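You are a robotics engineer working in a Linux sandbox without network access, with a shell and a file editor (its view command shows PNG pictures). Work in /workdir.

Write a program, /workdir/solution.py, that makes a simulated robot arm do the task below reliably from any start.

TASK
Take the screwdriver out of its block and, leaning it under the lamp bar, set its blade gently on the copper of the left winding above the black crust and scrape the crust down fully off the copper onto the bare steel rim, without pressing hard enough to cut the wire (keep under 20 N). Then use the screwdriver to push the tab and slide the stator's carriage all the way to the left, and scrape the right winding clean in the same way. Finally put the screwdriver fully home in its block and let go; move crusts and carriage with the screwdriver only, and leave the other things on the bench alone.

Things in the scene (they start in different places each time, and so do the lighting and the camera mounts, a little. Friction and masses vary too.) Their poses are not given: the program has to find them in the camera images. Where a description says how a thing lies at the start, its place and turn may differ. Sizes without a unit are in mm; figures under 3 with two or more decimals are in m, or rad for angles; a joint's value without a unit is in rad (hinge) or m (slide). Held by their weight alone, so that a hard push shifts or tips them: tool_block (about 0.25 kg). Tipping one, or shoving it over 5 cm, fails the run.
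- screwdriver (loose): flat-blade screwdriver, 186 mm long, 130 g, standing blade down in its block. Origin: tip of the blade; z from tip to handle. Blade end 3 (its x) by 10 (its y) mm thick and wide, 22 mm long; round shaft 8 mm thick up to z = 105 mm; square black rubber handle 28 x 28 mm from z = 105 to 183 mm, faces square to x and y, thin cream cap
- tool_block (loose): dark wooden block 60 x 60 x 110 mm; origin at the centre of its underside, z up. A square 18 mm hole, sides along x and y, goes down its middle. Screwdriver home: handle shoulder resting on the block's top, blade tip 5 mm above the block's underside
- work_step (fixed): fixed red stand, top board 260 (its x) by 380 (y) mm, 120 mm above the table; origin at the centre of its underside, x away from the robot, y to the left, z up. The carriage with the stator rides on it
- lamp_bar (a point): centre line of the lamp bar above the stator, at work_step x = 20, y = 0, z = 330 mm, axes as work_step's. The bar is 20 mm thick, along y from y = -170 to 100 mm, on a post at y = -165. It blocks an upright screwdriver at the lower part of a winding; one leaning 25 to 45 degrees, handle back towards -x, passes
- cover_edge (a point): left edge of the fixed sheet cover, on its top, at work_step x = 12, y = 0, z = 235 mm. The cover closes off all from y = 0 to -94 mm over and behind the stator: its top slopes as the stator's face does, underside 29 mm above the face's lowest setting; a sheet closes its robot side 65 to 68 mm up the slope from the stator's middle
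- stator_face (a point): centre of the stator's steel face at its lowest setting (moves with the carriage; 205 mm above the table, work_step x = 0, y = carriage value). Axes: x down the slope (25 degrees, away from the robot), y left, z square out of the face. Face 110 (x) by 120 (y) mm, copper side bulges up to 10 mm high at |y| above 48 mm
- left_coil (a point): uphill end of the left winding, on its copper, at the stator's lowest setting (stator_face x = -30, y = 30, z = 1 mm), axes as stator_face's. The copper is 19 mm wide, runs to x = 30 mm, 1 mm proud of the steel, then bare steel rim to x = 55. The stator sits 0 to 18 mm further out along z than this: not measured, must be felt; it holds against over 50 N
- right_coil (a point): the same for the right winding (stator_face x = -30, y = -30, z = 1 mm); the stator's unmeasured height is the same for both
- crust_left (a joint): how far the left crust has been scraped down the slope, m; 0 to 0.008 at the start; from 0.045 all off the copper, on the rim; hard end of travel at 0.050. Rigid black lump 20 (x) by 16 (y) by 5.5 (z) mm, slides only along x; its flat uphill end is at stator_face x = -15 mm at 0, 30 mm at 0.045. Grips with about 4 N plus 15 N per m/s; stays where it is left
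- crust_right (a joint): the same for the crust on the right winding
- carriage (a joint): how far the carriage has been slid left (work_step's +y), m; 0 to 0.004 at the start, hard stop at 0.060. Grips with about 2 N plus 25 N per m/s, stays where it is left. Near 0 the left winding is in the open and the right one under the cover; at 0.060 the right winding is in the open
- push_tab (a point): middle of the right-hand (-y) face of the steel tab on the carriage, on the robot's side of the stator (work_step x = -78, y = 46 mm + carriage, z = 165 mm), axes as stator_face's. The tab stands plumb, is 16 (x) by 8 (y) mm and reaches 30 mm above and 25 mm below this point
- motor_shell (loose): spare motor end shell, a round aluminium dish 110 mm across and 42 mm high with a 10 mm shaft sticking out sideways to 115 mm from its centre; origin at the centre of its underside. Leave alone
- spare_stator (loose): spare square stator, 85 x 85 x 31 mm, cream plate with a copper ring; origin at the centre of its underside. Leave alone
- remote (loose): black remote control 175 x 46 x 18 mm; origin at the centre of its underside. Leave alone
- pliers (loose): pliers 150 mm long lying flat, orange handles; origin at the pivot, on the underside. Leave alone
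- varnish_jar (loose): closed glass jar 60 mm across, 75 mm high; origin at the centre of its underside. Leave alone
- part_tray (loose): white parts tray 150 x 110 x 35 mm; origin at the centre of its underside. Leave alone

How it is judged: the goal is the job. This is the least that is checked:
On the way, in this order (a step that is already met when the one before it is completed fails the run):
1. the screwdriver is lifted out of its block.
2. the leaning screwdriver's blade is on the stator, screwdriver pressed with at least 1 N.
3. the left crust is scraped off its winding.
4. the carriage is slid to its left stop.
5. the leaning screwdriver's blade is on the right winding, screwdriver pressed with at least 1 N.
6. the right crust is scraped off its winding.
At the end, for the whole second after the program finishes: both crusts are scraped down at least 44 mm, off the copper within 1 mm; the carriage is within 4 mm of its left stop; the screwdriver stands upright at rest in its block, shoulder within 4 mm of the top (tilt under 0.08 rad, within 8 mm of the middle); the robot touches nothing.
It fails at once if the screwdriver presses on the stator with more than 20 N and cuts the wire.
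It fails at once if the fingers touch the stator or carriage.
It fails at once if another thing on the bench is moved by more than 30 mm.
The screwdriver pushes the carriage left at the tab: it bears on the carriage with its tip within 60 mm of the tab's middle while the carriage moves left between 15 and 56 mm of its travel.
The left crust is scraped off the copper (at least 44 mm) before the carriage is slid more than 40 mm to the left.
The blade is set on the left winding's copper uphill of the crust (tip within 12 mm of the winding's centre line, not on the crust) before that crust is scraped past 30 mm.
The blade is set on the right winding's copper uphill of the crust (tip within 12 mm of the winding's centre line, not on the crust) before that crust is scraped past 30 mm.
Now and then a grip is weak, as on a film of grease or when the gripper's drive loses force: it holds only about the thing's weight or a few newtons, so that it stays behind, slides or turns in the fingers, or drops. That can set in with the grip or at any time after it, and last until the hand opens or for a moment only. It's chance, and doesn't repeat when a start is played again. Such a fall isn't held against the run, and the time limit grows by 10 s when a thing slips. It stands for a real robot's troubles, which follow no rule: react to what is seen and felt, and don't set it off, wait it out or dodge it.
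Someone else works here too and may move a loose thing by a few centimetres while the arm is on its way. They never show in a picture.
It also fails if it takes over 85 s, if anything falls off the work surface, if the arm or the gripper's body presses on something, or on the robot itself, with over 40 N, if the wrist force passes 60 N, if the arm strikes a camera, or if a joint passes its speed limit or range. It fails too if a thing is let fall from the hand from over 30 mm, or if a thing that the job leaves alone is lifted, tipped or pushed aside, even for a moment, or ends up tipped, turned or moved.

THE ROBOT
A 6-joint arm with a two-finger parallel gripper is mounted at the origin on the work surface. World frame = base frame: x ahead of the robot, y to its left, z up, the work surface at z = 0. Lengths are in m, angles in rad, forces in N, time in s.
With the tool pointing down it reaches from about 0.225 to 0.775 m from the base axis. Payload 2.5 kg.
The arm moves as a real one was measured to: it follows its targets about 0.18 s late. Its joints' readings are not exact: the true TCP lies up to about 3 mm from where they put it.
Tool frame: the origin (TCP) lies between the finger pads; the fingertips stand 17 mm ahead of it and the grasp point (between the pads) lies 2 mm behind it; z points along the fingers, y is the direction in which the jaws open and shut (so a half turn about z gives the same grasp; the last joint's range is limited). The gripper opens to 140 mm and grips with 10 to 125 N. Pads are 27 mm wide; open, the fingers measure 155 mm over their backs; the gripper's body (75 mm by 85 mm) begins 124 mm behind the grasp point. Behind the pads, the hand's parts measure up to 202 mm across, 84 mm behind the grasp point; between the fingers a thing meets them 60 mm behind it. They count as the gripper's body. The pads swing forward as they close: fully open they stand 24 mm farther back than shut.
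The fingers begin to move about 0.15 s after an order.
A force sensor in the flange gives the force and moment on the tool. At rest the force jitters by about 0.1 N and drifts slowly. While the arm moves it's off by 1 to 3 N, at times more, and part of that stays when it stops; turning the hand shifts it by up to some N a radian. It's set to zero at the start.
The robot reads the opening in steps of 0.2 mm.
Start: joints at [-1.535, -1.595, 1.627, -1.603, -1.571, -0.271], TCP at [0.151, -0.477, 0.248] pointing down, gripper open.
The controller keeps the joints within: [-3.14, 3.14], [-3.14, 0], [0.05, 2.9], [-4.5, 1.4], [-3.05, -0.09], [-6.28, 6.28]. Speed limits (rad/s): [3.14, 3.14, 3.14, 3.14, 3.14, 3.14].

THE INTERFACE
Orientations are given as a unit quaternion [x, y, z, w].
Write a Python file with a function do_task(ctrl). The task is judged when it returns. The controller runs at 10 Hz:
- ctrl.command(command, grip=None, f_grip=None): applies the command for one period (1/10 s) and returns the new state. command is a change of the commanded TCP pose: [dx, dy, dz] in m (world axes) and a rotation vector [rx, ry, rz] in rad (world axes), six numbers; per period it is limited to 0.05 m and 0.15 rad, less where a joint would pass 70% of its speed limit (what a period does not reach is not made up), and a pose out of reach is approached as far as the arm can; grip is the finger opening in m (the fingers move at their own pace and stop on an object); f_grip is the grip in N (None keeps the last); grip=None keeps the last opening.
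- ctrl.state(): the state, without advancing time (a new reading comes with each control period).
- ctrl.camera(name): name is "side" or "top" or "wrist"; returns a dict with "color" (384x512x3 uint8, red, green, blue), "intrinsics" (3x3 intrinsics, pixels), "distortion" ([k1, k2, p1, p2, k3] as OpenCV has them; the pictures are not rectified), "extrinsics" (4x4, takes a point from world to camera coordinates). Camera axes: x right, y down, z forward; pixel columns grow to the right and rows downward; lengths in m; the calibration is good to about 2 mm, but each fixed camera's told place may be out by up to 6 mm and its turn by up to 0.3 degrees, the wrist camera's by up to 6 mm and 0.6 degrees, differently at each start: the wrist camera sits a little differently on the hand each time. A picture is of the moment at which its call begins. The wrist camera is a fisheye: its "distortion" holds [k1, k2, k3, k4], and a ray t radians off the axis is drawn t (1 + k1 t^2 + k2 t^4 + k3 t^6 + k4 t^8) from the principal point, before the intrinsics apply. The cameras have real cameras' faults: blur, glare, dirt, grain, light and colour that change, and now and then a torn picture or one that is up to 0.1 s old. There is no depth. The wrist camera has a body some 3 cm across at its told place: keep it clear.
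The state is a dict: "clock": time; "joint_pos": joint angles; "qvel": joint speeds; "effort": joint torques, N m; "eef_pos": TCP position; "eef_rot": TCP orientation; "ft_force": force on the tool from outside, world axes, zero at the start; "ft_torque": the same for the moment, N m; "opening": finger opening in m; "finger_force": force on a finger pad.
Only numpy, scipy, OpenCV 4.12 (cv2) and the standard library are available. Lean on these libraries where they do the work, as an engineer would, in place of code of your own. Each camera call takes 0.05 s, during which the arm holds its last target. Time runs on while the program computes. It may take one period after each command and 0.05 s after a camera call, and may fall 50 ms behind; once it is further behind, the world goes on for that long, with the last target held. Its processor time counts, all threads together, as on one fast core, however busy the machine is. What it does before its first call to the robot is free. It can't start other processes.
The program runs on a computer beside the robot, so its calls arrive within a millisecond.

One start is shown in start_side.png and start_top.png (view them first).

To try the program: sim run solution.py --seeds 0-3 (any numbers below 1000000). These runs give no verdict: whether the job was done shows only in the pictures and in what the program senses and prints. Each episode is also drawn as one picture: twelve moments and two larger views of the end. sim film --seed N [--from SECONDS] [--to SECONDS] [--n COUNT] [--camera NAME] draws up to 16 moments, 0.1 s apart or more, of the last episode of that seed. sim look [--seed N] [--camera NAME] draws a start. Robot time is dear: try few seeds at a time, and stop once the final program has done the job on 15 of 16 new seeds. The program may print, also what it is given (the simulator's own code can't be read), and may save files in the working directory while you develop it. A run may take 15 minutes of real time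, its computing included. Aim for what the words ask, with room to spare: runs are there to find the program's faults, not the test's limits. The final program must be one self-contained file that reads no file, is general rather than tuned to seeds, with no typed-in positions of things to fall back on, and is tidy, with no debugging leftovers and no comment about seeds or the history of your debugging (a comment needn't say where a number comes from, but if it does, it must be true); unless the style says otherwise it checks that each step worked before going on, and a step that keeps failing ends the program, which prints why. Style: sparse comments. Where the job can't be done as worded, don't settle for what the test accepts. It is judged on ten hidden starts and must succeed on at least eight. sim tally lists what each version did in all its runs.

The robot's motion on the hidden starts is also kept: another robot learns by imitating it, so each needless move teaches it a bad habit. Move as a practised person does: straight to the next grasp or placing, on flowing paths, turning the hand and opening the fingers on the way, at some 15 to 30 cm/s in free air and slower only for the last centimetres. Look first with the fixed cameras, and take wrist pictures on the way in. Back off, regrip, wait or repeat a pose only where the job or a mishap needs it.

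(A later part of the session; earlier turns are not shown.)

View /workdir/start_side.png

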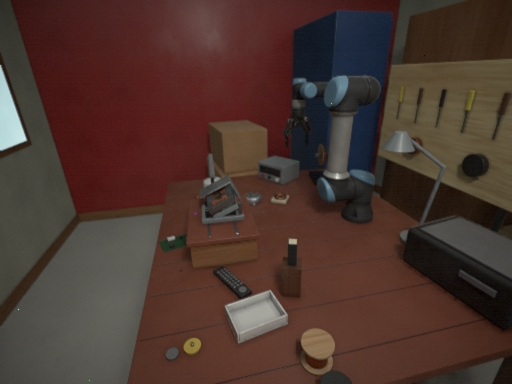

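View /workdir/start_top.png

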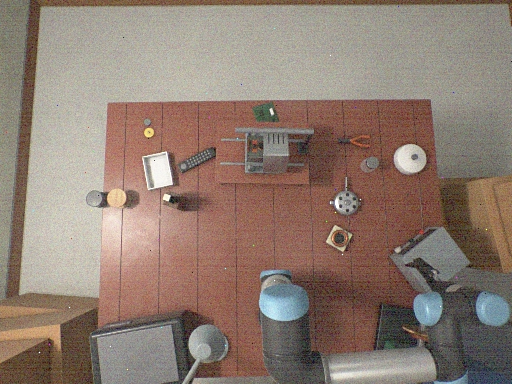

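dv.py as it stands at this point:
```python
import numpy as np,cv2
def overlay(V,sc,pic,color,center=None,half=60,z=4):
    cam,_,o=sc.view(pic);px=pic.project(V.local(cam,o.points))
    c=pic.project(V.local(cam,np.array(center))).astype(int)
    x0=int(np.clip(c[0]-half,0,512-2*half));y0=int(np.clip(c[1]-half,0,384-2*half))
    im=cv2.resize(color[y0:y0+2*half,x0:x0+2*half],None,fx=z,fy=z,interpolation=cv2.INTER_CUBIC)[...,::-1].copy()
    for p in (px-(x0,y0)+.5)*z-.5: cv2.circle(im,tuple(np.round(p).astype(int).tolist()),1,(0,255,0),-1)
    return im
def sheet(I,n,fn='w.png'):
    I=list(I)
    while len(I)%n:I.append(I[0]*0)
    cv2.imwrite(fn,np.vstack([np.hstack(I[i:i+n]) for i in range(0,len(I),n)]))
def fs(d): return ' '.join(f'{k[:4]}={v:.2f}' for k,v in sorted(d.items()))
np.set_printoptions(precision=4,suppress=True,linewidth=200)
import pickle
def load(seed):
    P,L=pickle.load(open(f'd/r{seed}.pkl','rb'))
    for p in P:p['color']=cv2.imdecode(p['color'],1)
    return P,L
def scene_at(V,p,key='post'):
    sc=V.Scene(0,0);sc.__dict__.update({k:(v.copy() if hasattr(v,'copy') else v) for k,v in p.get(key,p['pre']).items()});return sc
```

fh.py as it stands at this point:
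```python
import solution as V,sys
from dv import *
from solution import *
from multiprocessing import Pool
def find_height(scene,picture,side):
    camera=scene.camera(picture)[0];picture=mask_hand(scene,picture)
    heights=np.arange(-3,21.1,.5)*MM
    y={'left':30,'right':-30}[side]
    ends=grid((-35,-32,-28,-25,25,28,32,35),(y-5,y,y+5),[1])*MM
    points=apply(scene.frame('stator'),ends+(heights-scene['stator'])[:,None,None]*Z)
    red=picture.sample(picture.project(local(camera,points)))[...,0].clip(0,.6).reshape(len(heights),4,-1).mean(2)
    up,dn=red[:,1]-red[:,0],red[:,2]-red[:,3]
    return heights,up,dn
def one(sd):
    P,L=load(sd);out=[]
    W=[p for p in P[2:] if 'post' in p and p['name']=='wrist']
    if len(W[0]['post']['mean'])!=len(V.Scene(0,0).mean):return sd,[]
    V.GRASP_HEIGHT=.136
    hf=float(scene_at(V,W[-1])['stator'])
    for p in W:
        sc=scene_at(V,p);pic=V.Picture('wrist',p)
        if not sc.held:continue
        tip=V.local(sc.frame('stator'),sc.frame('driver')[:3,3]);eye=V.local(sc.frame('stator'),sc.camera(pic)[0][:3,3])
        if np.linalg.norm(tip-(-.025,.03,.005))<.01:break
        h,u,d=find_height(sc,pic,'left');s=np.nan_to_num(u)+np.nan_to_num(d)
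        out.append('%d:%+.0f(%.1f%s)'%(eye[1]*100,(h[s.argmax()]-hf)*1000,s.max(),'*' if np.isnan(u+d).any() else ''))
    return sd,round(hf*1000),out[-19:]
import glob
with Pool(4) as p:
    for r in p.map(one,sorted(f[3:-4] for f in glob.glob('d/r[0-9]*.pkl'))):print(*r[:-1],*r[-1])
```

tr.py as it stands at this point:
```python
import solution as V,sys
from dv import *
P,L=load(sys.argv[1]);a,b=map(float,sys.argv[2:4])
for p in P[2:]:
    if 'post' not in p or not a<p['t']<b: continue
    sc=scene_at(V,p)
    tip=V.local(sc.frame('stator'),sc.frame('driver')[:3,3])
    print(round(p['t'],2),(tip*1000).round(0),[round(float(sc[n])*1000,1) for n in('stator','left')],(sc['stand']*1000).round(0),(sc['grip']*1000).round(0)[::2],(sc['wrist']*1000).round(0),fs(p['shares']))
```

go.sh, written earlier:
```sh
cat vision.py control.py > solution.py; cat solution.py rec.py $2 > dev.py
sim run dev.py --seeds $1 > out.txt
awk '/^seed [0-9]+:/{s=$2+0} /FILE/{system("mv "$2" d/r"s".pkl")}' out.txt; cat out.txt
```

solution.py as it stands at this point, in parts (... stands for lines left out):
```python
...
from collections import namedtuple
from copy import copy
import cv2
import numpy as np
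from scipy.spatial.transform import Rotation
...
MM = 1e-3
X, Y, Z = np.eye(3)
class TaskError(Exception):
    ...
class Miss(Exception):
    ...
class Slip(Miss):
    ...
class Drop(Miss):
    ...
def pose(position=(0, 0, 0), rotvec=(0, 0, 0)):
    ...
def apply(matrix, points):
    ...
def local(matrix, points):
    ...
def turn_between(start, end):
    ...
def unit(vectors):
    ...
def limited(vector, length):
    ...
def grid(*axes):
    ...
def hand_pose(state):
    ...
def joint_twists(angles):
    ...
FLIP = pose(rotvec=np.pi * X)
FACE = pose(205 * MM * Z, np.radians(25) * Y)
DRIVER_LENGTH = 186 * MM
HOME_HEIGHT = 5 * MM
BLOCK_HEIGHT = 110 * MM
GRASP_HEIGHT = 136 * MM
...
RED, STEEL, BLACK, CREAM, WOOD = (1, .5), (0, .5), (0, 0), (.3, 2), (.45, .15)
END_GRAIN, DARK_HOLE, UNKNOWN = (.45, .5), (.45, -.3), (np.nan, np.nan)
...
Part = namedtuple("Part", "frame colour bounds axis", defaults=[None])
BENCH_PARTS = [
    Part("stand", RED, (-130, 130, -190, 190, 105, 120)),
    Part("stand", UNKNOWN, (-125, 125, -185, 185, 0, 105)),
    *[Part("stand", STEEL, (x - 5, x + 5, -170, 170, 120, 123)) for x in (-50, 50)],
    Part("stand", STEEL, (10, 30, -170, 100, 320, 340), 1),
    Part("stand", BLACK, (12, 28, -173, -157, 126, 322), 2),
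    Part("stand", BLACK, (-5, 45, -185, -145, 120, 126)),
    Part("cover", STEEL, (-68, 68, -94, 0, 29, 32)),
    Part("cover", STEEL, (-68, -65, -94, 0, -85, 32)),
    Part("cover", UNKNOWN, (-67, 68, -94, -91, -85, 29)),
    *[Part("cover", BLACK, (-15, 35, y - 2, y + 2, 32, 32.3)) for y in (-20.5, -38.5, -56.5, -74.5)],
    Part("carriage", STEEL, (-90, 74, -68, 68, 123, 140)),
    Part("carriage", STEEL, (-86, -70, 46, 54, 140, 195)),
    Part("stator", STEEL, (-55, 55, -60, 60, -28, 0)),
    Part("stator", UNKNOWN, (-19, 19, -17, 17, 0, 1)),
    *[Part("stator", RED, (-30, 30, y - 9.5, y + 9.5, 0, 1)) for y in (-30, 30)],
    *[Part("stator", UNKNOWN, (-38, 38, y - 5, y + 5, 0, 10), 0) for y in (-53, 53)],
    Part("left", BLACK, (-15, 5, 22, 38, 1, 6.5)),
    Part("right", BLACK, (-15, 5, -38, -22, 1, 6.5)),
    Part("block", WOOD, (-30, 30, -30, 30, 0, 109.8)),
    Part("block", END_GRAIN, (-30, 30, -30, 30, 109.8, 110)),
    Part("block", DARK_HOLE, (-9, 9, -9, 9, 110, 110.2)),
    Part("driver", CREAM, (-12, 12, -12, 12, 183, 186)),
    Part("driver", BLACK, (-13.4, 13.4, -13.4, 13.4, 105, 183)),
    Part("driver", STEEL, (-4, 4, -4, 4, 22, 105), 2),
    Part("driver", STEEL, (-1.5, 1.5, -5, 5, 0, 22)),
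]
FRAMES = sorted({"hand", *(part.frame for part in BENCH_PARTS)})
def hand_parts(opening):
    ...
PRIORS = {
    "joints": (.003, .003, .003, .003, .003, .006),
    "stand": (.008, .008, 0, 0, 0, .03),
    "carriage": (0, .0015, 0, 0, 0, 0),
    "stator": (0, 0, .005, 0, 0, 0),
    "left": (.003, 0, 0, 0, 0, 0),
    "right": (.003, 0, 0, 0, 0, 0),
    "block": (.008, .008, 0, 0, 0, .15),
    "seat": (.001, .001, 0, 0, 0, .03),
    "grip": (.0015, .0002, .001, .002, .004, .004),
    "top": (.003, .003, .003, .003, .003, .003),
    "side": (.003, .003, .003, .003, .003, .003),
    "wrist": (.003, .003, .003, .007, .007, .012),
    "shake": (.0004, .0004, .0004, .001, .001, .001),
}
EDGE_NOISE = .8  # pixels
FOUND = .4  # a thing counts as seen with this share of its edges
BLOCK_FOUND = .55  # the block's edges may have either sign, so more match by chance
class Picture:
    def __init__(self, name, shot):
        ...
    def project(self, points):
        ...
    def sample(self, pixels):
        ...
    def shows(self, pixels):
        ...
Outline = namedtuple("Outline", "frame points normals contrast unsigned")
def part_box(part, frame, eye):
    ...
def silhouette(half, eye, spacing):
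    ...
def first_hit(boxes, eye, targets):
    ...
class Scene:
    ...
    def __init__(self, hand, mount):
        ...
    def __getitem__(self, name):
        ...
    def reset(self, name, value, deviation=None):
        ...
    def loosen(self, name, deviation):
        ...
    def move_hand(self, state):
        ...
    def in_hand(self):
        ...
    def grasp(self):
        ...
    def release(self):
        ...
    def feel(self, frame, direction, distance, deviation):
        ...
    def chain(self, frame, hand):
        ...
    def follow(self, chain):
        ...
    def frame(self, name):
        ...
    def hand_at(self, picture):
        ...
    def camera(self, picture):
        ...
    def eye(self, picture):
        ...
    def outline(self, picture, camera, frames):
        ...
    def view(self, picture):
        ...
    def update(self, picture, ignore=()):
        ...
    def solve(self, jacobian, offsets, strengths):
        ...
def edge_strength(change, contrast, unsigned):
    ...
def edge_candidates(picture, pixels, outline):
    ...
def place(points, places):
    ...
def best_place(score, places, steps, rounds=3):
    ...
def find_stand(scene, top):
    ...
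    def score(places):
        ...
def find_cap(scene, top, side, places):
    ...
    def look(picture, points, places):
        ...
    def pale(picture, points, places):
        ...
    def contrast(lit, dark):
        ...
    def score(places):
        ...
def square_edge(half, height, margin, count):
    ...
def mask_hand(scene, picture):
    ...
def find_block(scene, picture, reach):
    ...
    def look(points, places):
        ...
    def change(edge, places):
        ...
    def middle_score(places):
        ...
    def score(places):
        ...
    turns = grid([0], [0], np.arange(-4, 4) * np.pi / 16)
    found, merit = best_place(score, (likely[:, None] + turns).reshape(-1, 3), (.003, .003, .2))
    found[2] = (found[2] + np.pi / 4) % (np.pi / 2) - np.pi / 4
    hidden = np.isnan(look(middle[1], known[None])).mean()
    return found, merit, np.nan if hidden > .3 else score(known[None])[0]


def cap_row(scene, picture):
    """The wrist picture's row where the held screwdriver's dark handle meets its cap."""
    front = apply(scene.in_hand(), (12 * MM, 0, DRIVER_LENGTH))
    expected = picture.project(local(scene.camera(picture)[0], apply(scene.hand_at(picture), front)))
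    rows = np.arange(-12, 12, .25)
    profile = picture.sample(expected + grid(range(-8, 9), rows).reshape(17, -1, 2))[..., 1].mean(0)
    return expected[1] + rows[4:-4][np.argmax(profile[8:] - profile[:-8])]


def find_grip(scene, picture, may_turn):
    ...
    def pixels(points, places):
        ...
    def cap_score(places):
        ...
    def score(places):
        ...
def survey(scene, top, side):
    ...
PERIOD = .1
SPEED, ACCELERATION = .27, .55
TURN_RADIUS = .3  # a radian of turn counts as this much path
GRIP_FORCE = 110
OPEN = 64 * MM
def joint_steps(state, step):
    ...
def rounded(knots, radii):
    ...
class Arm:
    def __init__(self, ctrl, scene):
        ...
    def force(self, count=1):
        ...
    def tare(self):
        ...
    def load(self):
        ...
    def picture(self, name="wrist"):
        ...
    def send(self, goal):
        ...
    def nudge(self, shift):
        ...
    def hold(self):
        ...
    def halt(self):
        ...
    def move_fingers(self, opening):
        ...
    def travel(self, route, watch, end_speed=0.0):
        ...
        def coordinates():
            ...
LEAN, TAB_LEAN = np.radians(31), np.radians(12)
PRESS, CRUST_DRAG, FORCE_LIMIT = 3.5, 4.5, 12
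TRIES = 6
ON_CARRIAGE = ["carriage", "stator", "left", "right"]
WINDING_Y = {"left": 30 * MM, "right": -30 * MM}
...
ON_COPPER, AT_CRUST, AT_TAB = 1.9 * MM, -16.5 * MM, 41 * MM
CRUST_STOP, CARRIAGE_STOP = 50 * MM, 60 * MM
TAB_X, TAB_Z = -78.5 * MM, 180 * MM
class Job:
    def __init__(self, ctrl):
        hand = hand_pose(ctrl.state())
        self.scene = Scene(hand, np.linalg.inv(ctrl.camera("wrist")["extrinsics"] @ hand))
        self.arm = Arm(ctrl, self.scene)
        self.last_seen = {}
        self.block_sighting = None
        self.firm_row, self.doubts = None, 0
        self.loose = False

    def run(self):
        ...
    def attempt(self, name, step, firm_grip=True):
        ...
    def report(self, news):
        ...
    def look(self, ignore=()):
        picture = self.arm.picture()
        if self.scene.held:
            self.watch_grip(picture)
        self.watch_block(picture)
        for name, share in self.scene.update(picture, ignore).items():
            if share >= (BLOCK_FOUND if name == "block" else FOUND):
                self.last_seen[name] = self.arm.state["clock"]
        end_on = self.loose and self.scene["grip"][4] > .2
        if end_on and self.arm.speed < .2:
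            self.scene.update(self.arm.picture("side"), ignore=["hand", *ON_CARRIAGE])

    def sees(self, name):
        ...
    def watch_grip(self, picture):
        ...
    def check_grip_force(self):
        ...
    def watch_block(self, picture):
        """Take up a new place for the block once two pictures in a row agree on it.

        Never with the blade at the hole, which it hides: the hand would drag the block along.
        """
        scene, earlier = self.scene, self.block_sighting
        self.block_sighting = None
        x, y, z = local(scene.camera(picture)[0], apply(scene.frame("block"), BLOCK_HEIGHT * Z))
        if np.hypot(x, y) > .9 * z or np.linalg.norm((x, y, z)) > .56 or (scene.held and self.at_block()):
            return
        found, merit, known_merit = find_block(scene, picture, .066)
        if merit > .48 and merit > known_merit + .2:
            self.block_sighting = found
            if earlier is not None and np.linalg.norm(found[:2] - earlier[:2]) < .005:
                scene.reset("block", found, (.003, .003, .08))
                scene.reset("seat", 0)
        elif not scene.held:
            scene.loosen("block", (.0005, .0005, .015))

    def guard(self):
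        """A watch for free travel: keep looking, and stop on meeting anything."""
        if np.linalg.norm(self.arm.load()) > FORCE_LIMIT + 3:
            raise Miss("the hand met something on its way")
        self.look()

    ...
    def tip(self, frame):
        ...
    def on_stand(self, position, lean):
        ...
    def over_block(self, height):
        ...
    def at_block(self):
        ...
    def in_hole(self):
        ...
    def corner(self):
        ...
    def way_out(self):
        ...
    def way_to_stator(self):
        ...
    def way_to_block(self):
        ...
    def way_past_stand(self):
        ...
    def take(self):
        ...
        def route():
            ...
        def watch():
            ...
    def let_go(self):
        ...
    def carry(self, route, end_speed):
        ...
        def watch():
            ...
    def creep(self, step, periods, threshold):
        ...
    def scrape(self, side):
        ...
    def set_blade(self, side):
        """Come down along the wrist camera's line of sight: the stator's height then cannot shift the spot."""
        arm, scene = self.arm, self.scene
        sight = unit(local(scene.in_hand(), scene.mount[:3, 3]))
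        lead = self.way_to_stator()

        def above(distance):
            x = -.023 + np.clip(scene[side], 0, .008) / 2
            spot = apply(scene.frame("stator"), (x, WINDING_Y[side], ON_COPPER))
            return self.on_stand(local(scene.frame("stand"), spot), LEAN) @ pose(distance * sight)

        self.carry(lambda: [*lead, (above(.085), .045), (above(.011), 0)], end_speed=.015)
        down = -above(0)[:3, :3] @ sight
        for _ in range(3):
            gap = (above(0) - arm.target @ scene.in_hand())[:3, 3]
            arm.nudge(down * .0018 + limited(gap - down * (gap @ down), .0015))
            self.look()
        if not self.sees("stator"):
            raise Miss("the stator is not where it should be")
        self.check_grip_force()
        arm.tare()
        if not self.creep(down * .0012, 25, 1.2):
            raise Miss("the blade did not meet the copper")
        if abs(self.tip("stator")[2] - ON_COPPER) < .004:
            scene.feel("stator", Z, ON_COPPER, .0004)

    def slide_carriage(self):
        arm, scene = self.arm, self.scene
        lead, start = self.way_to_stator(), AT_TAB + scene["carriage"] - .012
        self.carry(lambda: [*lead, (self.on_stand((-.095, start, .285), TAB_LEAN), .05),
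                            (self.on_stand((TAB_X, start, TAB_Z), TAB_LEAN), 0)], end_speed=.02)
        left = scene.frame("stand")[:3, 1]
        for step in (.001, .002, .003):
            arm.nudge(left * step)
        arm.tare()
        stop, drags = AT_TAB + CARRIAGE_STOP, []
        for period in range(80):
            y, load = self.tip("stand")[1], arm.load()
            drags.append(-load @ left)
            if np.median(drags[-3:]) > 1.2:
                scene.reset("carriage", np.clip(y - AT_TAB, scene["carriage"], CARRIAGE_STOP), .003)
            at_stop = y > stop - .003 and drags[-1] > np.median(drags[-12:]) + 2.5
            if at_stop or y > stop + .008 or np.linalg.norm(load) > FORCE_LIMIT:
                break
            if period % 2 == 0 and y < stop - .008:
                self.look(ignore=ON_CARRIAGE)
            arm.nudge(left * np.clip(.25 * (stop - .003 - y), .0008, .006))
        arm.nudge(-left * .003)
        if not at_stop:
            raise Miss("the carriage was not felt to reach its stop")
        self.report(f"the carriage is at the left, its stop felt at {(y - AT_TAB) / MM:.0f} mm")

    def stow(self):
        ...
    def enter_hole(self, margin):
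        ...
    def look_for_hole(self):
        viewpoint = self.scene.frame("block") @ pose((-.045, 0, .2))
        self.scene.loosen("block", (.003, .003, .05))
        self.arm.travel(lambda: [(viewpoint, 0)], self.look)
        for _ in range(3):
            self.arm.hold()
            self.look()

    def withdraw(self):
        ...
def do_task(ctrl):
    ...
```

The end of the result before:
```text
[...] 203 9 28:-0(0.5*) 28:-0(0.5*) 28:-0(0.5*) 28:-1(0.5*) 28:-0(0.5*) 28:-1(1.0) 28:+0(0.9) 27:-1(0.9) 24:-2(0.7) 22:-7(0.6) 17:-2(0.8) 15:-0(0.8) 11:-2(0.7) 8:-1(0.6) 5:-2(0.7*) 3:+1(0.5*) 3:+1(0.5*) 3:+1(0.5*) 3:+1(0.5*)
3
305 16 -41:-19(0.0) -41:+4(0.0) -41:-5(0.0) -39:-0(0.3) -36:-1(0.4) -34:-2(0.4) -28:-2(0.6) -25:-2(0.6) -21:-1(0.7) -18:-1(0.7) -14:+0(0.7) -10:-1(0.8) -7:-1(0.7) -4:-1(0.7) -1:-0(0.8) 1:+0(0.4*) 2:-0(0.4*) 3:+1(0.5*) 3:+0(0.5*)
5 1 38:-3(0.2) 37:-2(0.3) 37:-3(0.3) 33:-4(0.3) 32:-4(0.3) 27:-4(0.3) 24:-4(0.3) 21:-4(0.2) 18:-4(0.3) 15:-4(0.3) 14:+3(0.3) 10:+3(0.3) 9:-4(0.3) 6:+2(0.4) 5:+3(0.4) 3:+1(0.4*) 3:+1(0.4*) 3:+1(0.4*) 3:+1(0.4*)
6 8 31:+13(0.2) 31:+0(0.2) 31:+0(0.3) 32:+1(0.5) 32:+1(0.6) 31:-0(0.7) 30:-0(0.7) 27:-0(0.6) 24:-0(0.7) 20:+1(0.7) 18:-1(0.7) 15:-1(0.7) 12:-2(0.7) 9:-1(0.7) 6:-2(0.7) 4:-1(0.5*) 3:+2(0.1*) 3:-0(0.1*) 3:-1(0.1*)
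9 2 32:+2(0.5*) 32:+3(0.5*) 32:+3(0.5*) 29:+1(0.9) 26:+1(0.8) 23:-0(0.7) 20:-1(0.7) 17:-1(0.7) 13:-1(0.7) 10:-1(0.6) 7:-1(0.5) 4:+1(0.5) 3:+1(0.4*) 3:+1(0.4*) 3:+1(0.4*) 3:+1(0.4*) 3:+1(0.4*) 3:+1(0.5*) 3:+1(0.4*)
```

```bash
cd /workdir && cat > fh.py <<'E'
import solution as V,sys
from dv import *
from solution import *
from multiprocessing import Pool
heights=np.arange(-2,20.1,.5)*MM
def find_height(scene,picture,side):
    camera=scene.camera(picture)[0];picture=mask_hand(scene,picture);R=[]
    for xs,cl in(((25,28,32,35),.6),((26,28.5,31.5,34),.6),((26,28.5,31.5,34),.3),((24,26.5,29,31,33.5,36),.3),((24,26.5,29,31,33.5,36),.45),((27,29,31,33),.45)):
        xs=np.array(xs);ends=grid(np.r_[-xs,xs],(24,27,30,33,36),[1])*MM
        points=apply(scene.frame('stator'),ends+(heights-scene['stator'])[:,None,None]*Z)
        red=picture.sample(picture.project(local(camera,points)))[...,0].clip(0,cl).reshape(len(heights),4,-1).mean(2)/cl
        up,dn=red[:,0]-red[:,1],red[:,2]-red[:,3]
        R.append(dn+(0 if np.isnan(up).any() else up))
    return np.nan_to_num(R)
def one(sd):
    P,L=load(sd);out=[]
    W=[p for p in P[2:] if 'post' in p and p['name']=='wrist']
    if len(W[0]['post']['mean'])!=len(V.Scene(0,0).mean):return None
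    V.GRASP_HEIGHT=.146 if sd in('9','12','14') else .136
    hf=float(scene_at(V,W[-1])['stator']);acc=0
    for p in W:
        sc=scene_at(V,p);pic=V.Picture('wrist',p)
        if not sc.held:continue
        tip=V.local(sc.frame('stator'),sc.frame('driver')[:3,3]);eye=V.local(sc.frame('stator'),sc.camera(pic)[0][:3,3])
        if np.linalg.norm(tip-(-.025,.03,.005))<.006:break
        if abs(eye[1]-.03)>.25:continue
        acc=.8*acc+find_height(sc,pic,'left')
        k=abs(heights-hf).argmin();far=abs(heights-hf)>.005
        out.append(np.c_[(heights[acc.argmax(1)]-hf)*1000,acc[:,k]/acc.max(1),acc[:,far].max(1)/acc.max(1),acc.max(1)])
    return sd,round(hf*1000),np.array(out)
import glob
with Pool(4) as p:
    for r in p.map(one,sorted(f[3:-4] for f in glob.glob('d/r[0-9]*.pkl'))):
        if r:o=r[2][-8:];print(r[0],r[1],len(r[2]),'err',abs(o[...,0]).max(0).round(0),'true',o[...,1].min(0).round(2),'far',o[...,2].max(0).round(2),o[:,4,3].min().round(1),r[2][:5,4,0].round(0))
E
python3 fh.py
```

```text
0 11 37 err [1. 1. 4. 4. 2. 5.] true [0.89 0.86 0.25 0.5  0.73 0.45] far [0.75 0.76 0.96 0.96 0.87 1.  ] 3.6 [0. 1. 1. 1. 1.]
1 17 12 err [1. 1. 0. 0. 0. 0.] true [1.   0.99 0.96 1.   1.   1.  ] far [0.4  0.33 0.24 0.4  0.41 0.18] 4.7 [-0. -0. -0. -0. -0.]
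10 12 13 err [1. 1. 3. 3. 2. 6.] true [0.86 0.81 0.3  0.55 0.73 0.43] far [0.86 0.88 0.99 0.95 0.9  1.  ] 3.6 [0. 0. 1. 1. 1.]
100 3 14 err [1. 1. 5. 5. 3. 5.] true [0.94 0.94 0.06 0.3  0.73 0.35] far [0.51 0.49 0.98 0.98 0.82 0.66] 2.1 [1. 1. 1. 2. 2.]
101 15 12 err [3. 4. 5. 5. 4. 5.] true [0.86 0.82 0.14 0.48 0.69 0.34] far [0.89 0.92 0.98 0.98 0.97 1.  ] 2.4 [ 4. -5.  2.  4.  4.]
102 9 12 err [1. 1. 6. 6. 2. 4.] true [0.84 0.81 0.22 0.45 0.7  0.42] far [0.73 0.69 1.   1.   0.89 0.98] 2.7 [-1. -1. -1.  1.  1.]
103 1 12 err [1. 1. 4. 3. 2. 3.] true [0.93 0.9  0.34 0.6  0.79 0.53] far [0.55 0.49 0.85 0.88 0.71 0.65] 3.2 [2. 1. 1. 1. 1.]
104 15 20 err [3. 3. 5. 5. 4. 4.] true [0.84 0.81 0.02 0.2  0.63 0.15] far [0.76 0.79 1.   1.   0.95 0.97] 2.1 [-2. -2. -2. -2. -2.]
105 11 12 err [1. 4. 7. 4. 5. 6.] true [0.91 0.91 0.17 0.39 0.74 0.4 ] far [0.94 0.97 1.   0.97 1.   1.  ] 2.0 [-5. -6.  3.  3.  3.]
11 3 20 err [2. 3. 5. 5. 3. 5.] true [0.96 0.93 0.05 0.24 0.72 0.22] far [0.53 0.53 0.97 0.96 0.8  0.67] 2.3 [-5. -5. -2. -2. -2.]
12 5 11 err [2. 2. 1. 1. 1. 2.] true [0.9  0.85 0.92 0.95 0.92 0.83] far [0.65 0.6  0.89 0.8  0.72 0.71] 4.5 [-1. -2. -2. -1. -1.]
13 3 12 err [2. 3. 2. 2. 1. 1.] true [0.9  0.89 0.6  0.76 0.94 0.83] far [0.28 0.2  0.37 0.58 0.44 0.19] 3.7 [-2. -2. -1. -1. -1.]
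14 1 12 err [1. 1. 4. 3. 2. 2.] true [0.94 0.94 0.44 0.68 0.86 0.67] far [0.54 0.48 0.88 0.9  0.71 0.63] 3.4 [1. 1. 1. 1. 1.]
16 10 12 err [1. 2. 6. 6. 2. 4.] true [0.91 0.9  0.29 0.54 0.76 0.51] far [0.76 0.75 1.   1.   0.89 0.96] 2.8 [-2. -2. -2. -2. -2.]
203 9 13 err [2. 1. 7. 6. 4. 5.] true [0.92 0.9  0.37 0.58 0.77 0.56] far [0.86 0.84 1.   1.   0.97 1.  ] 3.5 [ 1. -2. -5. -4. -3.]
305 16 13 err [1. 1. 4. 2. 1. 1.] true [0.97 0.97 0.5  0.68 0.89 0.8 ] far [0.56 0.52 0.93 0.84 0.63 0.54] 3.9 [-1. -1. -0. -0. -0.]
5 1 15 err [3. 3. 5. 4. 4. 4.] true [0.48 0.34 0.01 0.09 0.29 0.03] far [0.6  0.55 0.94 0.91 0.77 0.69] 1.3 [-3. -3.  3.  4.  4.]
6 8 14 err [1. 1. 3. 3. 0. 3.] true [0.95 0.92 0.6  0.88 1.   0.99] far [0.64 0.61 0.98 0.95 0.76 0.89] 2.3 [-1. -1. -0. -0. -0.]
9 2 13 err [1. 1. 4. 4. 2. 4.] true [0.98 0.97 0.43 0.66 0.87 0.73] far [0.53 0.47 0.94 0.91 0.72 0.7 ] 3.1 [2. 2. 2. 2. 1.]
/workdir/fh.py:29: RuntimeWarning: invalid value encountered in divide
  out.append(np.c_[(heights[acc.argmax(1)]-hf)*1000,acc[:,k]/acc.max(1),acc[:,far].max(1)/acc.max(1),acc.max(1)])
```

```bash
cd /workdir && cat > pf.py <<'E'
import solution as V,sys,glob
from dv import *
from solution import *
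I=[]
for sd in '5 101 104 105 11 305'.split():
    P,L=load(sd);W=[p for p in P[2:] if 'post' in p and p['name']=='wrist'];hf=float(scene_at(V,W[-1])['stator']);S=[]
    for p in W:
        sc=scene_at(V,p)
        if not sc.held:continue
        tip=V.local(sc.frame('stator'),sc.frame('driver')[:3,3]);S.append((p,sc))
        if np.linalg.norm(tip-(-.025,.03,.005))<.01:break
    for p,sc in (S[-9],S[-6],S[-3]):
        pic=Picture('wrist',p);g=grid(np.arange(65,-65,-.5),np.arange(65,-5,-.5),[1])*MM+(hf-sc['stator'])*Z
        px=pic.project(local(sc.camera(pic)[0],apply(sc.frame('stator'),g))).reshape(260,140,2).astype('f4')
        im=cv2.remap(p['color'][...,::-1],px,None,1);r=cv2.cvtColor(np.uint8((pic.sample(px)[...,0]*170).clip(0,255)),8)
        for a in(im,r):cv2.rectangle(a,(51,70),(89,190),(0,255,0),1)
        I.append(np.hstack([im,r]))
sheet(I,6)
E
python3 pf.py
```

View /workdir/w.png

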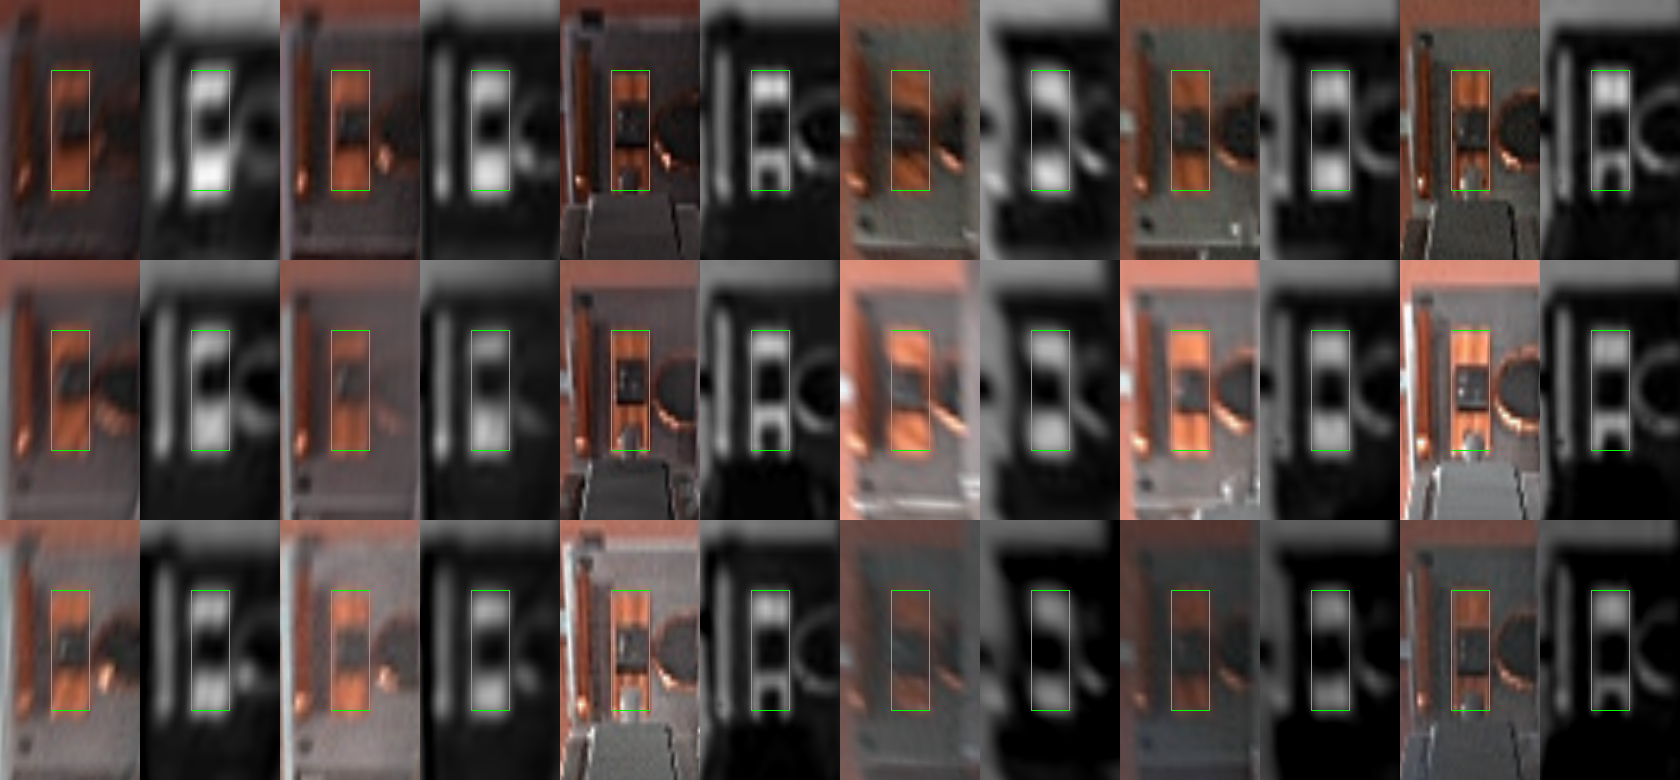

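```bash
cd /workdir && cat > fh.py <<'E'
import solution as V,sys
from dv import *
from solution import *
from multiprocessing import Pool
def one(sd):
    P,L=load(sd);out=[]
    W=[p for p in P[2:] if 'post' in p and p['name']=='wrist']
    if len(W[0]['post']['mean'])!=len(V.Scene(0,0).mean):return None
    V.GRASP_HEIGHT=.146 if sd in('9','12','14') else .136
    hf=float(scene_at(V,W[-1])['stator'])
    for p in W:
        sc=scene_at(V,p,'pre');pic=V.Picture('wrist',p)
        tip=V.local(sc.frame('stator'),sc.frame('driver')[:3,3]);eye=V.local(sc.frame('stator'),sc.camera(pic)[0][:3,3])
        if np.linalg.norm(tip-(-.025,.03,.005))<.008:break
        h=find_height(sc,pic)
        if h is not None:out.append('%d:%+.0f'%(eye[1]*100,(h-hf)*1000))
        elif out:out.append('.')
    return sd,round(hf*1000),*out
import glob
with Pool(4) as p:
    for r in p.map(one,sorted(f[3:-4] for f in glob.glob('d/r[0-9]*.pkl'))):
        if r:print(*r)
E
python3 - <<'E'
s=open('vision.py').read()
s=s.replace('''def cap_row(scene''','''def find_height(scene, picture):
    """The stator's setting that best places both ends of the left winding; None if they do not show."""
    camera, stator = scene.camera(picture)[0], scene.frame("stator")
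    _, y, z = local(stator, camera[:3, 3])
    if abs(y - 30 * MM) > .9 * z:
        return None
    heights = np.arange(-2, 20.1, .5) * MM
    ends = np.vstack([grid(end + np.arange(-3, 4, 2), (25, 30, 35), [1]) for end in (-35, -25, 25, 35)]) * MM
    points = apply(stator, ends + (heights - scene["stator"])[:, None, None] * Z)
    redness = mask_hand(scene, picture).sample(picture.project(local(camera, points)))[..., 0]
    scores = redness.reshape(len(heights), 4, -1).mean(2) @ (-1, 1, 1, -1)
    return heights[scores.argmax()] if scores.max() > .45 else None


def cap_row(scene''')
open('vision.py','w').write(s)
E
cat vision.py control.py > solution.py; python3 fh.py
```

```text
0 11 -22:-2 -20:-2 -18:-2 -14:-2 -11:-2 -7:-1 -3:-1 -1:-1 . . .
1 17 -21:-0 -19:-0 -14:+1 -12:+0 -8:+0 -5:-0 -1:-0 . . . . .
10 12 -24:-4 -23:-6 -21:-2 -19:-2 -16:-2 -12:-2 -9:-2 -7:-2 -2:-1 . . . . .
100 3 -11:+0 -8:+0 -3:+1 0:+1 4:+1 8:+1 10:+1 16:+2 . . . . . . . . . . . . . . . . . . . . 24:-0 22:+0 18:-1 14:-1 12:-0 9:-1 7:-0 5:-1 . . . .
101 15 -19:-1 -17:-1 -13:-1 -9:-0 -6:-1 -3:-2 . . . . .
102 9 -23:-1 -21:-1 -17:-0 -15:-1 -10:-1 -6:-1 -4:-1 . . . . .
103 1 -11:-0 -9:-0 -3:-0 0:-0 2:-0 7:+0 11:+1 15:+1 18:+0 22:+1 . . . . . . . . . . . . . . . . . . . . . . 30:-0 24:-1 21:-1 17:-1 13:-1 10:-1 7:-1 5:-1 . . . .
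104 15 -11:-0 -7:-0 -4:-0 0:-0 4:+0 9:+0 12:+0 13:-0 14:+0 . . . . . . . . . . . 15:+1 15:+1 13:+1 12:+1 11:+0 8:+0 7:+1 5:-0 4:-1 . . . .
105 11 -18:-2 -14:-2 -11:-0 -8:-1 -4:-1 -1:-1 . . . . .
11 3 -14:-2 -9:-2 -5:-2 -1:-1 2:-1 6:-1 10:-1 12:-1 13:-1 . . . . . . . . . 14:+0 14:+0 13:+0 12:-0 11:-0 11:-0 8:-1 7:-1 6:-1 4:-2 . . . .
12 5 -24:-1 -20:-1 -17:-1 -13:-1 -9:-1 -7:-2 -2:-1 0:-2 . . . .
13 3 -23:-4 -19:-3 -16:-3 -11:-3 -8:-3 -5:-3 -2:-3 . . . . .
14 1 -11:-0 -7:-0 -4:-0 -1:-0 3:+0 6:+0 10:+1 13:+1 16:+1 21:+1 24:+1 . . . . . . . . . . . . . . . . . . . . . . 32:-2 28:-1 25:-2 21:-2 18:-2 14:-1 11:-1 9:-1 5:-1 . . . .
16 10 -24:+0 -22:-0 -19:-1 -15:-2 -12:-2 -8:-2 -5:-2 -1:-2 . . . . .
203 9 -14:-1 -10:-0 -6:-0 -3:-0 1:+0 5:+1 9:+1 12:+1 16:+1 19:+1 23:+1 26:+1 . . . . . . . . . . . . . 27:+0 24:-2 22:-4 17:-1 15:-1 11:-1 8:-1 . . . . .
305 16 -21:-1 -18:-1 -14:-0 -10:-1 -7:-1 -4:-1 -1:-1 . . . . .
5 1 -7:-2 -5:-2 -1:-1 . 8:-0 . . . . . . . . . . . . . . . . . . . . . . . . . 21:-1 18:-1 15:-1 14:-0 10:-1 9:-1 6:-1 5:-1 . . . . .
6 8 -9:+0 -5:+1 -1:+1 2:+1 6:+1 10:+1 13:+1 18:+2 . . . . . . . . . . . . . . . . . . . . . . . . . . . . 24:-0 20:+0 18:-0 15:-0 12:-1 9:-1 6:-1 . . . . .
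9 2 -14:-2 -10:-1 -6:-1 -2:-1 1:-0 3:-0 9:+1 11:+0 15:+0 20:+1 23:+0 . . . . . . . . . . . . . . 29:-1 26:-0 23:-1 20:-1 17:-1 13:-1 10:-1 7:-1 . . . . .
```

```bash
cd /workdir && python3 - <<'E'
s=open('vision.py').read()
s=s.replace("if abs(y - 30 * MM) > .9 * z:","if abs(y - 30 * MM) > .6 * z:")
open('vision.py','w').write(s)
s=open('control.py').read()
s=s.replace('''        self.watch_block(picture)
        for name''','''        self.watch_block(picture)
        if "stator" not in self.scene.felt:
            self.watch_height(picture)
        for name''')
s=s.replace('''        self.block_sighting = None
        self.firm_row''','''        self.block_sighting = self.height_sighting = None
        self.firm_row''',1)
s=s.replace('''    def guard(self):''','''    def watch_height(self, picture):
        """Put the stator's height right if the filter has caught the wrong edges."""
        earlier, self.height_sighting = self.height_sighting, find_height(self.scene, picture)
        heights = [earlier, self.height_sighting]
        if None not in heights and np.ptp(heights) < .002 and abs(np.mean(heights) - self.scene["stator"]) > .003:
            self.scene.reset("stator", np.mean(heights), .002)
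            self.scene.reset("left", 4 * MM)

    def guard(self):''')
a=s.index("        for _ in range(3):\n            gap =");b=s.index("    def slide_carriage")
s=s[:a]+'''        arm.tare()
        for distance in (.0095, .008, .0065):
            arm.nudge(limited((above(distance) - arm.target @ scene.in_hand())[:3, 3], .0025))
            if -arm.load() @ down > 4:
                break
            self.look()
        else:
            if not self.sees("stator"):
                raise Miss("the stator is not where it should be")
            self.check_grip_force()
            arm.tare()
            if not self.creep(down * .0012, 25, 1.2):
                raise Miss("the blade did not meet the copper")
        surprise = abs(self.tip("stator")[2] - ON_COPPER)
        scene.loosen("stator", surprise)
        scene.feel("stator", Z, ON_COPPER, .0004)
        if surprise > .004:
            raise Miss("the copper was not at the height aimed for")

'''+s[b:]
open('control.py','w').write(s)
E
cat vision.py control.py > solution.py; python3 -m pyflakes solution.py
python3 - <<'E'
import solution as V,glob
from dv import *
for f in sorted(glob.glob('d/r[0-9]*.pkl')):
    P,L=pickle.load(open(f,'rb'));W=[p for p in P[2:] if 'post' in p]
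    if len(W[0]['post']['mean'])!=len(V.Scene(0,0).mean) or f[3:-4] in('9','12','14','1'):continue
    for p in W:
        sc=scene_at(V,p)
        if sc.held and np.linalg.norm(V.local(sc.frame('stator'),sc.frame('driver')[:3,3])-(-.025,.03,.005))<.008:break
    F=sc.frame('stator');H=sc.in_hand();T=np.array([V.local(F,(t@H)[:3,3]) for t,_ in L]);A=np.array([V.local(F,(V.hand_pose(s)@H)[:3,3]) for _,s in L]);f_=np.array([s['ft_force'] for _,s in L])@F[:3,:3]@(-.72,0,.69)
    i=np.argmax((np.linalg.norm(T-(-.03,.03,.008),axis=1)<.012)&(T[:,2]<.0115))
    print(f,(A[i:i+4,2]*1000).round(),(f_[i+1:i+5]-np.median(f_[i-2:i+1])).round(1))
E
```

```text
d/r0.pkl [15. 10.  8.  7.] [-0.3 -0.7 -1.9 -1.8]
d/r10.pkl [18. 12. 10.  9.] [0.2 0.4 0.7 0.5]
d/r100.pkl [15. 11.  9.  7.] [-1.2 -0.4 -0.2 -0.3]
d/r101.pkl [21. 13. 10.  9.] [-0.8 -0.4 -0.4 -0. ]
d/r102.pkl [21. 13. 10.  9.] [-0.5  0.1  0.2 -0.3]
d/r103.pkl [19. 12. 10.  9.] [-1.6 -0.6 -0.8 -0.8]
d/r104.pkl [20. 13. 10.  9.] [-0.4 -0.  -0.4 -0. ]
d/r105.pkl [19. 12. 10.  8.] [-1.  -0.6 -0.8 -0.7]
d/r11.pkl [19. 12. 10.  8.] [-0.6  0.2 -0.5 -0.1]
d/r13.pkl [19. 13. 10.  8.] [-0.4  0.8  0.9  0.8]
d/r16.pkl [17. 12.  9.  8.] [-0.5 -0.4 -0.4 -0.9]
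d/r203.pkl [15. 11.  9.  7.] [0.4 0.7 0.4 0. ]
d/r305.pkl [17. 11.  9.  7.] [-0.4 -0.4  0.2 -0.2]
d/r5.pkl [16. 11.  9.  8.] [0.5 0.3 0.2 0.4]
d/r6.pkl [20. 13. 10.  9.] [-0.6 -0.4 -0.2 -0. ]
```

```bash
cd /workdir && sed -i 's/if -arm.load() @ down > 4:/if -arm.load() @ down > 3:/' control.py
cat > ha.py <<'E'
_m0=Scene.move_hand
def _mh(s,st):
    _m0(s,st)
    if st['clock']<5.3: s.reset('stator',.007,.0003);s.reset('left',.012,.0003)
Scene.move_hand=_mh
E
cat > hb.py <<'E'
_m0=Scene.move_hand
def _mh(s,st):
    _m0(s,st)
    if not s.felt: s.reset('stator',.008,.00003)
Scene.move_hand=_mh
Job.watch_height=lambda s,p:None
E
echo "INJECT wrong height" >> all.txt; sh go.sh 305 ha.py; python3 tr.py 305 5 8 | cut -c1-60; sh go.sh 305 hb.py
```

```text
seed 305: ran (32.07 s, 0.12 s of it while the program computed)
  peaks : {'wrist_N': 10.03, 'joint_speed': 0.37}
    touch 8.5 [-21.3  29.9   1.2] crust 0.0016 0.004 h 0.0161
    12.4 s: the left crust is on the rim, its stop felt at 52 mm
      leave 12.4 [35.5 30.1  1. ]
    16.6 s: the carriage is at the left, its stop felt at 60 mm
      leave 16.6 [-80.  101.4 179.9]
    touch 19.6 [-18.7 -30.1   1.4] crust 0.0472 0.0067 h 0.0162
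    23.3 s: the right crust is on the rim, its stop felt at 52 mm
      leave 23.3 [ 35.4 -29.6   1.2]
    Both windings are scraped and the screwdriver is home.
    grip 0.8:63.9/0 3.4:54.0/0 3.5:29.2/0 3.6:26.6/107 29.5:36.3/0 29.6:61.3/0 29.7:63.9/0
    FILE d/r_453230.pkl end 30.6
1 run
5.15 [-162. -326.  -63.] [7.0, 12.0] [656. -23.  19.] [ 0. -
5.3 [-162. -289.  -50.] [7.0, 12.0] [656. -23.  19.] [ 0. -0
5.45 [-160. -253.  -38.] [6.9, 12.0] [656. -23.  19.] [ 0. -
5.6 [-157. -216.  -25.] [6.9, 11.9] [656. -23.  19.] [ 0. -0
5.75 [-152. -180.  -13.] [6.8, 11.9] [656. -23.  19.] [ 0. -
5.9 [-144. -144.   -0.] [6.8, 11.9] [656. -24.  20.] [ 0. -0
6.05 [-133. -109.    2.] [15.7, 2.4] [656. -24.  20.] [-0. -
6.2 [-121.  -75.   14.] [15.9, 1.8] [656. -24.  20.] [-0. -0
6.35 [-109.  -42.   28.] [15.9, 1.7] [656. -24.  20.] [-0. -
6.5 [-97. -10.  41.] [15.9, 1.5] [656. -24.  20.] [-0. -1.  
6.65 [-81.  14.  45.] [15.9, 1.4] [656. -24.  20.] [-0. -1. 
6.8 [-63.  26.  38.] [16.0, 1.3] [656. -24.  20.] [-0. -1.  
6.95 [-48.  29.  26.] [16.0, 1.4] [656. -25.  20.] [-0. -1. 
7.1 [-38.  30.  17.] [16.0, 1.4] [656. -25.  20.] [-0. -1.  
7.25 [-32.  30.  11.] [16.0, 1.5] [656. -25.  20.] [-0. -1. 
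7.4 [-30.  30.   9.] [16.0, 1.6] [656. -25.  20.] [-0. -1.  
7.55 [-28.  30.   8.] [16.0, 1.6] [656. -25.  20.] [-0. -1. 
7.9 [-26.  30.   5.] [16.0, 1.6] [656. -25.  20.] [-0. -1.  
seed 305: ran (42.73 s, 0.18 s of it while the program computed)
  peaks : {'wrist_N': 29.46, 'joint_speed': 0.37}
    touch 7.2 [-28.7  29.8  14. ] crust 0.0099 0.004 h 0.008
    7.2 s: scraping the left winding: the copper was not at the height aimed for
      leave 7.3 [-27.4  29.7   2.7]
    touch 9.2 [-23.3  30.    6.6] crust 0.0101 0.004 h 0.0174
    9.2 s: scraping the left winding: the copper was not at the height aimed for
      leave 9.3 [-22.6  29.9   1.6]
    touch 11.6 [-19.9  30.    3.3] crust 0.0102 0.004 h 0.0204
    16.2 s: the left crust is on the rim, its stop felt at 55 mm
      leave 16.2 [38.6 30.3  2.3]
    21.4 s: sliding the carriage: the carriage was not felt to reach its stop
      leave 21.5 [-80.2 109.5 179.7]
    24.4 s: the carriage is at the left, its stop felt at 60 mm
      leave 24.4 [-79.  101.5 179.9]
    touch 26.6 [-24.9 -30.    7.1] crust 0.0466 0.0061 h 0.017
    26.6 s: scraping the right winding: the copper was not at the height aimed for
      leave 26.6 [-24.2 -30.    1.6]
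    touch 28.6 [-23.5 -30.    5.6] crust 0.0467 0.0059 h 0.0175
    33.6 s: the right crust is on the rim, its stop felt at 56 mm
      leave 33.6 [ 39.6 -29.6   4.6]
    Both windings are scraped and the screwdriver is home.
    grip 0.8:63.9/0 3.4:54.0/0 3.5:29.2/0 3.6:26.6/107 5.9:27.8/15 6.0:26.2/107 40.1:36.1/0 40.2:61.1/0 40.3:63.9/0
    FILE d/r_453230.pkl end 41.2
1 run
```

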